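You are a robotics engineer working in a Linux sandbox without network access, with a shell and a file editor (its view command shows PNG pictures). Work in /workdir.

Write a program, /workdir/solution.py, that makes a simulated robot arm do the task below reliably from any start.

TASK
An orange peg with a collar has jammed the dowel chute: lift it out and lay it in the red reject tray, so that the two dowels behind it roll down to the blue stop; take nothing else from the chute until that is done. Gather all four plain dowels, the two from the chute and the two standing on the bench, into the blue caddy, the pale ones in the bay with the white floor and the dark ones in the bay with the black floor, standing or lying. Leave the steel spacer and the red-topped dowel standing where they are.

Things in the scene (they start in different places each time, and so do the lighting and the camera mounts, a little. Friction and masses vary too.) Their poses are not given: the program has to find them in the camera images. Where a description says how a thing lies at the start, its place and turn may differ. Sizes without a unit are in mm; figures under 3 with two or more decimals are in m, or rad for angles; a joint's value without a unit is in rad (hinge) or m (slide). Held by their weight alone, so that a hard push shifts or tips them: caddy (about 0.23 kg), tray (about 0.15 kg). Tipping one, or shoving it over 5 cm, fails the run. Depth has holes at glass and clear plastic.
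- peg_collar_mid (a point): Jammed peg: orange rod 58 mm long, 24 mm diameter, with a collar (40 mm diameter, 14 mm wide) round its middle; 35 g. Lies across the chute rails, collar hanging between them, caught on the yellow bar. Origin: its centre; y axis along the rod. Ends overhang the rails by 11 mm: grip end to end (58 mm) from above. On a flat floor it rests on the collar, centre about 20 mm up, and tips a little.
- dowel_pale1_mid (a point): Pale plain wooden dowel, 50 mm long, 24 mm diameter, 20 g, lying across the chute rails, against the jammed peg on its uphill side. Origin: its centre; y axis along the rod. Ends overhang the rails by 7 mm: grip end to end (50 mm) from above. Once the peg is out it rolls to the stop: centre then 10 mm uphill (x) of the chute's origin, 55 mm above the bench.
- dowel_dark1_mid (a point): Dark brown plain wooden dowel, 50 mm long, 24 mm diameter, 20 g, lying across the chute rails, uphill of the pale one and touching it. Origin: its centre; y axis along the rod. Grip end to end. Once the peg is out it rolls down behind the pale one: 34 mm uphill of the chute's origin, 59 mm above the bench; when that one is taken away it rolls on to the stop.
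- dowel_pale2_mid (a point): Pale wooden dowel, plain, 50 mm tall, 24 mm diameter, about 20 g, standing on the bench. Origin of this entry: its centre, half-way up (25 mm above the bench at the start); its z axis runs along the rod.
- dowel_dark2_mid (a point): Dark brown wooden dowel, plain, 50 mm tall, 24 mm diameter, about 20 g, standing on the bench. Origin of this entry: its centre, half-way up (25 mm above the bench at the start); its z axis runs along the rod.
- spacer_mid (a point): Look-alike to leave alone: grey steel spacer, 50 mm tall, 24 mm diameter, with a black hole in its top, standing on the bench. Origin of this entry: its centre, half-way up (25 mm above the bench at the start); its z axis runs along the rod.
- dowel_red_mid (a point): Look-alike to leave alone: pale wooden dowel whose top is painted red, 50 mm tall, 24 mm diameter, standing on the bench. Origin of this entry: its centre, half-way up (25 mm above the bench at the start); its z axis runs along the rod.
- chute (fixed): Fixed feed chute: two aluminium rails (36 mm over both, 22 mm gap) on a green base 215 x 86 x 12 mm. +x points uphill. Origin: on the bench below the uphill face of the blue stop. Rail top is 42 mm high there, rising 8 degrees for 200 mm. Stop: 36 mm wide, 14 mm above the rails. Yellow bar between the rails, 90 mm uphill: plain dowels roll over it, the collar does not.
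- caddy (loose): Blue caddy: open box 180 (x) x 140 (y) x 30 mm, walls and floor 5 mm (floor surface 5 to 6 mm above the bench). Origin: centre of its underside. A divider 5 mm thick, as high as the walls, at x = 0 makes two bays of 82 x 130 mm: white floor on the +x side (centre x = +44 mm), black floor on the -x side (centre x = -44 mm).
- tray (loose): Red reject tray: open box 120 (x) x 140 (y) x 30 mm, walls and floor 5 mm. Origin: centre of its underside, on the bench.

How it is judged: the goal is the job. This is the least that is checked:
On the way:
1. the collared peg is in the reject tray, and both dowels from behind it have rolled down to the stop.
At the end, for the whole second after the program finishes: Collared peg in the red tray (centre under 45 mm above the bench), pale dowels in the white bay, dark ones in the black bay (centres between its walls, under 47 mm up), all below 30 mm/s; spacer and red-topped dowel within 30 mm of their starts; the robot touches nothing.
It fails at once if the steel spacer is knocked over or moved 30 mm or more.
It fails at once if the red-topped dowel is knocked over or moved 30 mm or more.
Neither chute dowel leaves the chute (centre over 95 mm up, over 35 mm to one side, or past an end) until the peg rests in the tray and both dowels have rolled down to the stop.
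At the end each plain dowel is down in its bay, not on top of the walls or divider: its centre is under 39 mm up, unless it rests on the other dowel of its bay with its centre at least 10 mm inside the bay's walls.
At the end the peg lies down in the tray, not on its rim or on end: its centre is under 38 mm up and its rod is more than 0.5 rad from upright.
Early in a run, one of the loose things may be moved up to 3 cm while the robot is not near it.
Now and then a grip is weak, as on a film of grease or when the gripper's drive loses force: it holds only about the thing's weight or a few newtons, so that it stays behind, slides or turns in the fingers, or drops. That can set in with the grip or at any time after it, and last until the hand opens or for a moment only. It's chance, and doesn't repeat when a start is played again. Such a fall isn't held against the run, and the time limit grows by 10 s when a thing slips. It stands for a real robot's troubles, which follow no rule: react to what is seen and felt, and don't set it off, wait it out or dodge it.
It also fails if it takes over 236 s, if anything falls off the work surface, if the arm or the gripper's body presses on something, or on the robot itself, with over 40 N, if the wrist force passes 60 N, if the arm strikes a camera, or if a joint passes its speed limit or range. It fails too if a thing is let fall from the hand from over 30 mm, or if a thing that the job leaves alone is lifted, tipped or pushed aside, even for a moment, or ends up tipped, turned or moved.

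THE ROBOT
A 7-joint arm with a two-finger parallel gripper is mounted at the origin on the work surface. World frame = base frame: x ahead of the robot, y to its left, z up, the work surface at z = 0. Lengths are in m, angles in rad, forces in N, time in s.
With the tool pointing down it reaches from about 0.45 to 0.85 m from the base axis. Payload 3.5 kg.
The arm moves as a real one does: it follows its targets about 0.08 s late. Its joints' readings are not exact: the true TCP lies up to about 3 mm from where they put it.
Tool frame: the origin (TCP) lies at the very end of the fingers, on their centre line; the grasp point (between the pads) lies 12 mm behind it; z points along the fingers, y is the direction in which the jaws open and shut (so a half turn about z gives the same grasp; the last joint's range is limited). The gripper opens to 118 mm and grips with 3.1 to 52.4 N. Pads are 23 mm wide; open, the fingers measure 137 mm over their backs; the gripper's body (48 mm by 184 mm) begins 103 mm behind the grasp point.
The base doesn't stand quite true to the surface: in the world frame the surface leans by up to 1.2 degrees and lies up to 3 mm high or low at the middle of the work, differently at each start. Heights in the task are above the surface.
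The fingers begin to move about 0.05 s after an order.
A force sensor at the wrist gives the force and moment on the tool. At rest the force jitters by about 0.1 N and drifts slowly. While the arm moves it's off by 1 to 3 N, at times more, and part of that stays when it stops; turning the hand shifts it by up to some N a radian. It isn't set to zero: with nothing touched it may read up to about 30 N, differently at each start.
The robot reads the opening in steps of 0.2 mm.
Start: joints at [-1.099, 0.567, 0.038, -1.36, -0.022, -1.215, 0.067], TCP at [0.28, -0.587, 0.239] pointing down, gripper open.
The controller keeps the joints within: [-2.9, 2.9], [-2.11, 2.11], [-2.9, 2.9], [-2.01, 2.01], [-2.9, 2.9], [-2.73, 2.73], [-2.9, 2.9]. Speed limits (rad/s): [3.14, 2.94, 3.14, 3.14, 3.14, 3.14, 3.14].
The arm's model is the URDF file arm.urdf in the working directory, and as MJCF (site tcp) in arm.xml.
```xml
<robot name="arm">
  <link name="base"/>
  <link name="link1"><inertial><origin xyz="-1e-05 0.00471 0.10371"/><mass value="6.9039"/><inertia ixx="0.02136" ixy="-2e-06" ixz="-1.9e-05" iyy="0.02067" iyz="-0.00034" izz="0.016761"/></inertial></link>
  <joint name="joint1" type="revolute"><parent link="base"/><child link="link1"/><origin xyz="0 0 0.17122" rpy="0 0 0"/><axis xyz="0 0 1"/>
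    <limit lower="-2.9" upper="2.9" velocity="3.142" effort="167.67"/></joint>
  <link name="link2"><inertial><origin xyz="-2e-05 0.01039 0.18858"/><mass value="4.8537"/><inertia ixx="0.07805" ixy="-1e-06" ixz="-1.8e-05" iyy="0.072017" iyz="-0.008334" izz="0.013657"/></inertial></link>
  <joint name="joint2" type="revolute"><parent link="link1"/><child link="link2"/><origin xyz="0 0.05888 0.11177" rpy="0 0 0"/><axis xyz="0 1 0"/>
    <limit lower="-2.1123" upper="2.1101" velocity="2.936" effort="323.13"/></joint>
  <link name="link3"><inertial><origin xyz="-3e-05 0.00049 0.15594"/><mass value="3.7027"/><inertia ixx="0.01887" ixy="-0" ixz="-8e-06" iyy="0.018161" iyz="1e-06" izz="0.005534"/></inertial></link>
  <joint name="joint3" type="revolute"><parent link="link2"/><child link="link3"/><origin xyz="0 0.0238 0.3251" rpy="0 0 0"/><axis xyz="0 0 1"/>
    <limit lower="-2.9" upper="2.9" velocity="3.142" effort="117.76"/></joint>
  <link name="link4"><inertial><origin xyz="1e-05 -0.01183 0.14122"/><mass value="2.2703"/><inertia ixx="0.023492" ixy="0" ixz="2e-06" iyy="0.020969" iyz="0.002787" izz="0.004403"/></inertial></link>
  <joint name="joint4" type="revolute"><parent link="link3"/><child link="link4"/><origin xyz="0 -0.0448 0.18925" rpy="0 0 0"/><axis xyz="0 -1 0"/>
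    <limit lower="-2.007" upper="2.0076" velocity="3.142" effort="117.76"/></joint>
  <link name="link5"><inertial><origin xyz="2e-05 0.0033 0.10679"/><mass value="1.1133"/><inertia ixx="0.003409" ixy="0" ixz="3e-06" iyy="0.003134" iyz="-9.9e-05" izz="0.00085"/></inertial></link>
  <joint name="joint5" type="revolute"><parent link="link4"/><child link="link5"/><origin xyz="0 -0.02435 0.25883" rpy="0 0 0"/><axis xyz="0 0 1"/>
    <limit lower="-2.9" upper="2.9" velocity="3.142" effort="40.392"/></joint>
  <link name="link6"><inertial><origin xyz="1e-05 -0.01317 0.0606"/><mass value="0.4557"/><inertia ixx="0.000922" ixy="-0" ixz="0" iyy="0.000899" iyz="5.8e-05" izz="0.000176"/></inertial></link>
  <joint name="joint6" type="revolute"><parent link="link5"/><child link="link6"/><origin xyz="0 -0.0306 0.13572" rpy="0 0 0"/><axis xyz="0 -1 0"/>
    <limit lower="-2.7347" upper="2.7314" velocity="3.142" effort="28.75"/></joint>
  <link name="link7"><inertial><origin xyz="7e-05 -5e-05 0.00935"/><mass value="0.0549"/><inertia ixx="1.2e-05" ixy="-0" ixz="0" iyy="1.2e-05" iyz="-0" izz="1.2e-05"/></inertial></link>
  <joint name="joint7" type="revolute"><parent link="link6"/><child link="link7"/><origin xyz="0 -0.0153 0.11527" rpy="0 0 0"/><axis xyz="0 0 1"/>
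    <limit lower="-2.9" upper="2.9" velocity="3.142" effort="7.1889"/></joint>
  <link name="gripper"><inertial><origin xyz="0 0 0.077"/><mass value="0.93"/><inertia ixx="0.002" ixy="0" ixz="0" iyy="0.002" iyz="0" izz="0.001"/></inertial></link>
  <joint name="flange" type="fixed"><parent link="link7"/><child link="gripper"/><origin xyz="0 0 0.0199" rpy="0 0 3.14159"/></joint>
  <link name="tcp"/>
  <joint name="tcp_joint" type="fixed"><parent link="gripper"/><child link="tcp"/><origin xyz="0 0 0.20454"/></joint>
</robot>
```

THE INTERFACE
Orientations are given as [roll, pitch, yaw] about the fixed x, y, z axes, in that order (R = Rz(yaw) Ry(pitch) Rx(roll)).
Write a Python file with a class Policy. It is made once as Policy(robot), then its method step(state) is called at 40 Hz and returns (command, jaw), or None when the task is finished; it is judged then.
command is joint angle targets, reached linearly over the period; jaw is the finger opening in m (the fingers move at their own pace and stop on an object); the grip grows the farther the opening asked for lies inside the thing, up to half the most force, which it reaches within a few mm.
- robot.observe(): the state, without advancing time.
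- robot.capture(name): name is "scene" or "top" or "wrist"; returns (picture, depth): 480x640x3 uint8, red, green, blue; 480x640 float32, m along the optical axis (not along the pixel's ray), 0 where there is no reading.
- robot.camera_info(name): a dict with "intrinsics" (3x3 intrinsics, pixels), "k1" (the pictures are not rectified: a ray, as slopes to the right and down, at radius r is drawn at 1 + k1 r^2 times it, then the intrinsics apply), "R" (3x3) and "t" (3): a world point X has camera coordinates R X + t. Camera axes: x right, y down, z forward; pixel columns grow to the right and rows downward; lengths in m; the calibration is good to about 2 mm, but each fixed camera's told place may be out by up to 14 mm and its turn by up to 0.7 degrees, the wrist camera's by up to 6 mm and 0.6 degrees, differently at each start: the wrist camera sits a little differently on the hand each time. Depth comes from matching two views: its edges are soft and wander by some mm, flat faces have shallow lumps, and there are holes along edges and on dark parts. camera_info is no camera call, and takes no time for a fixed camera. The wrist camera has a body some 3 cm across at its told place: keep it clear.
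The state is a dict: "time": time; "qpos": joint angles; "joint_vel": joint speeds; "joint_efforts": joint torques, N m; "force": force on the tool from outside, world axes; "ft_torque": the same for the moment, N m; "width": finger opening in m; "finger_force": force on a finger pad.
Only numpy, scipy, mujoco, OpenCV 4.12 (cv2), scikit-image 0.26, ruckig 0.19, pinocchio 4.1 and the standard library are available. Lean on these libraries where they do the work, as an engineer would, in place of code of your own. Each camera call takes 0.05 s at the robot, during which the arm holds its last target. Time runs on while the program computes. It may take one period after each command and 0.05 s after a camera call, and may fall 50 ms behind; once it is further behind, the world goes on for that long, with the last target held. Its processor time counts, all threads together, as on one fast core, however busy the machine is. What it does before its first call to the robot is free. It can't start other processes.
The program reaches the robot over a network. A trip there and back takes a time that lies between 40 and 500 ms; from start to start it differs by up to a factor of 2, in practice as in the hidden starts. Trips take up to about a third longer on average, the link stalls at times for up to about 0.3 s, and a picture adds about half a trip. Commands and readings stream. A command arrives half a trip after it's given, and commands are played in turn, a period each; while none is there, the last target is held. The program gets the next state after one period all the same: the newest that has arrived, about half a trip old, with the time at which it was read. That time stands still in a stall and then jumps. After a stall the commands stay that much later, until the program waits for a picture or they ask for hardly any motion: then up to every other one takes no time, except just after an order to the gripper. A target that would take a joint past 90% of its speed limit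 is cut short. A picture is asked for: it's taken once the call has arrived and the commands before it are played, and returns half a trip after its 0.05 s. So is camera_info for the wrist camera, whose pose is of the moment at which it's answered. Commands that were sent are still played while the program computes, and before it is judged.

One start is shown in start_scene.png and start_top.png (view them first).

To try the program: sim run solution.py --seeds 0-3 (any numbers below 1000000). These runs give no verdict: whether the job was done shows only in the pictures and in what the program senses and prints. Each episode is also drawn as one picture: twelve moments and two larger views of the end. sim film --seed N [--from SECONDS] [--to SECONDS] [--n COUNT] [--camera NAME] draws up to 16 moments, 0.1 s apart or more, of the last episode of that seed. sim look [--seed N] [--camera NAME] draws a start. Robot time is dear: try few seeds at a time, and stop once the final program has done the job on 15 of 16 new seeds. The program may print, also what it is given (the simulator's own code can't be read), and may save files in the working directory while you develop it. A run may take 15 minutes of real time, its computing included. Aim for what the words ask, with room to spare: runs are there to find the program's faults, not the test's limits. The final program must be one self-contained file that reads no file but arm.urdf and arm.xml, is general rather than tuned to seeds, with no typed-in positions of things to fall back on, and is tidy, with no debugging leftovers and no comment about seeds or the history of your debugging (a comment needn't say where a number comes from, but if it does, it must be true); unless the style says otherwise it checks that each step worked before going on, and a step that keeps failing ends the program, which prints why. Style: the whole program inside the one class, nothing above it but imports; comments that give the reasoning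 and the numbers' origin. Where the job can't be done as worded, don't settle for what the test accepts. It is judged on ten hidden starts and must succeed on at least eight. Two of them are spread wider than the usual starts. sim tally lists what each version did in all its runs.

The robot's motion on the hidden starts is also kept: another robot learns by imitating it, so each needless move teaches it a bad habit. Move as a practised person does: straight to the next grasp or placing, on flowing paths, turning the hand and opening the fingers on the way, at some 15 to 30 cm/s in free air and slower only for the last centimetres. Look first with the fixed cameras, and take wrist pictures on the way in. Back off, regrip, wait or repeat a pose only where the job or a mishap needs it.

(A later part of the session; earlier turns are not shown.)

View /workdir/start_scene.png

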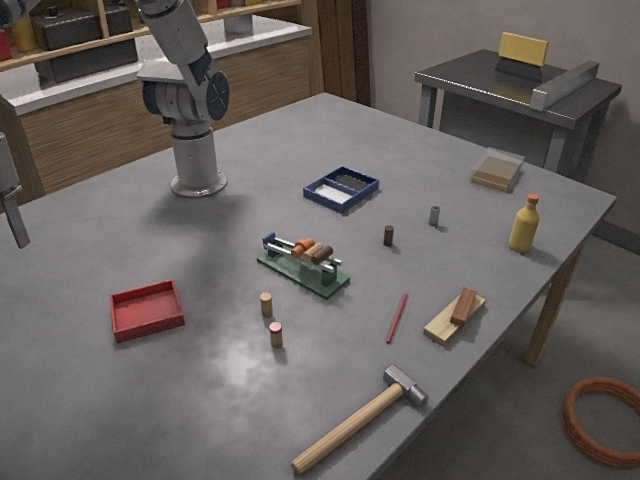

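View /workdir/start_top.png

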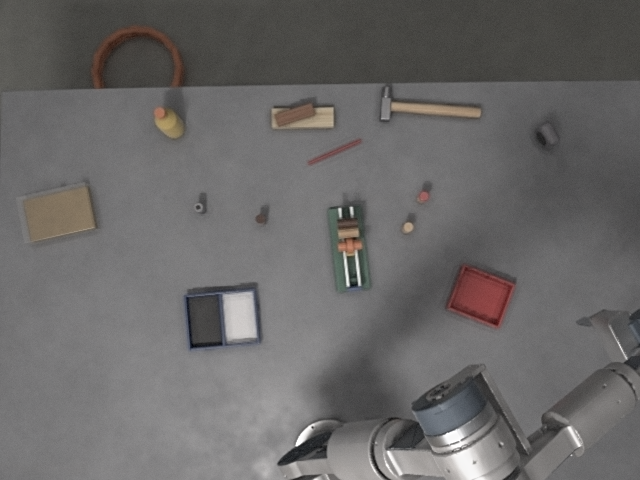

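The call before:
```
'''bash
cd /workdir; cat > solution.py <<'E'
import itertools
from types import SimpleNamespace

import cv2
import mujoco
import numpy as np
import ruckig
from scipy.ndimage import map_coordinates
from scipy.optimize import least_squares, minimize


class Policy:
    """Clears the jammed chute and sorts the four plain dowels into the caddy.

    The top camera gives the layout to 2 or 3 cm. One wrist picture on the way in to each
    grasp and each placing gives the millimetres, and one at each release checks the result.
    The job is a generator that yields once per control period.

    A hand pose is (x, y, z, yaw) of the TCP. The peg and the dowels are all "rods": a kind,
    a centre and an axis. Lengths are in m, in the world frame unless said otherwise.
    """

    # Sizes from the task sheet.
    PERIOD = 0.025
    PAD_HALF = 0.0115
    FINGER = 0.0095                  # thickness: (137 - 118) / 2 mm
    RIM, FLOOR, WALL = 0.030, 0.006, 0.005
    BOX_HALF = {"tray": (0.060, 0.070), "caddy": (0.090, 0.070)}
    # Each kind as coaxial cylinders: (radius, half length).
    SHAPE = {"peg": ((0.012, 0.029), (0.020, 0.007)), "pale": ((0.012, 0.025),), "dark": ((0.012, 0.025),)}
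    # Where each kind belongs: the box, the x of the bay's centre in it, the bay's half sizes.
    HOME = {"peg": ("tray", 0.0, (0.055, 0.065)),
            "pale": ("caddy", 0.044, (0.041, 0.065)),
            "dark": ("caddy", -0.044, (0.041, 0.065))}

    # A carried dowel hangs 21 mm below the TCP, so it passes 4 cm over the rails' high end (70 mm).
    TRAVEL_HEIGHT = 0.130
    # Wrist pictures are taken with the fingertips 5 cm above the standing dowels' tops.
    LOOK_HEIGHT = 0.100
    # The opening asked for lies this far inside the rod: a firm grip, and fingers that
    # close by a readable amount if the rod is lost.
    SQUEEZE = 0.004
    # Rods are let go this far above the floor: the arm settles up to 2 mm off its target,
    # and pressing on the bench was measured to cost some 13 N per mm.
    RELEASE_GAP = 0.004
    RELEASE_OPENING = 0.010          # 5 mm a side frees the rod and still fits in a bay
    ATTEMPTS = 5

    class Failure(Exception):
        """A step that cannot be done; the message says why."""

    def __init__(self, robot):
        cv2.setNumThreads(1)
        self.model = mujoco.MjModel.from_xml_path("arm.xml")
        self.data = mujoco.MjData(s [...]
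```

```text
0.07 0.05 [ 3.5 -1.7  3.3] [351.7  82.3] [(0, 36, 0.0), (0, 36, 0.0), (1, 35, 0.64), (1, 34, 1.32)]
0.06 0.05 [-0.1 -0.3  4.1] [  1.3 237.5] [(0, 42, 0.0), (0, 41, 0.0), (1, 39, 1.24), (1, 38, 0.66)]
0.06 0.05 [-1.  -0.2 -2.9] [351.7 242.3] [(0, 39, 0.0), (0, 38, 0.0), (1, 38, 1.32), (1, 35, 0.74)]
0.06 0.06 [2.2 3.9 2.9] [  7.8 327.3] [(1, 41, 0.69), (0, 40, 0.0), (0, 37, 0.0), (1, 33, 1.57)]
0.06 0.05 [ 4.5 -1.7  1. ] [353.3 200.4] [(0, 42, 0.0), (0, 36, 0.0), (1, 36, 1.41), (1, 35, 0.77)]
0.06 0.05 [ 0.3 -2.   6.1] [  0.6 299.2] [(1, 39, 0.71), (1, 39, 1.01), (0, 35, 0.0), (0, 35, 0.0)]
0.06 0.06 [-4.  -1.9 -0.9] [355.3 195.4] [(0, 40, 0.0), (1, 38, 1.25), (1, 37, 0.62), (0, 36, 0.0)]
0.06 0.05 [0.4 1.3 3.1] [355.9 116.2] [(0, 41, 0.0), (0, 40, 0.0), (1, 39, 0.8), (1, 36, 1.5)]
Traceback (most recent call last):
  File "/workdir/off.py", line 11, in <module>
    p=Policy(r);t=time.time();p.survey();t1=time.time();p.calibrate_wrist();t2=time.time()
                              ~~~~~~~~^^
  File "/workdir/solution.py", line 587, in survey
    return self.read_layout(self.look("top"))
           ~~~~~~~~~~~~~~~~^^^^^^^^^^^^^^^^^^
  File "/workdir/solution.py", line 594, in read_layout
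    "caddy": self.find_rectangle(view, "caddy", view.blue, self.BOX_HALF["caddy"], self.RIM)}
             ~~~~~~~~~~~~~~~~~~~^^^^^^^^^^^^^^^^^^^^^^^^^^^^^^^^^^^^^^^^^^^^^^^^^^^^^^^^^^^^
  File "/workdir/solution.py", line 646, in find_rectangle
    raise self.Failure(f"the top camera does not show the {name}.")
solution.Policy.Failure: the top camera does not show the caddy.
```

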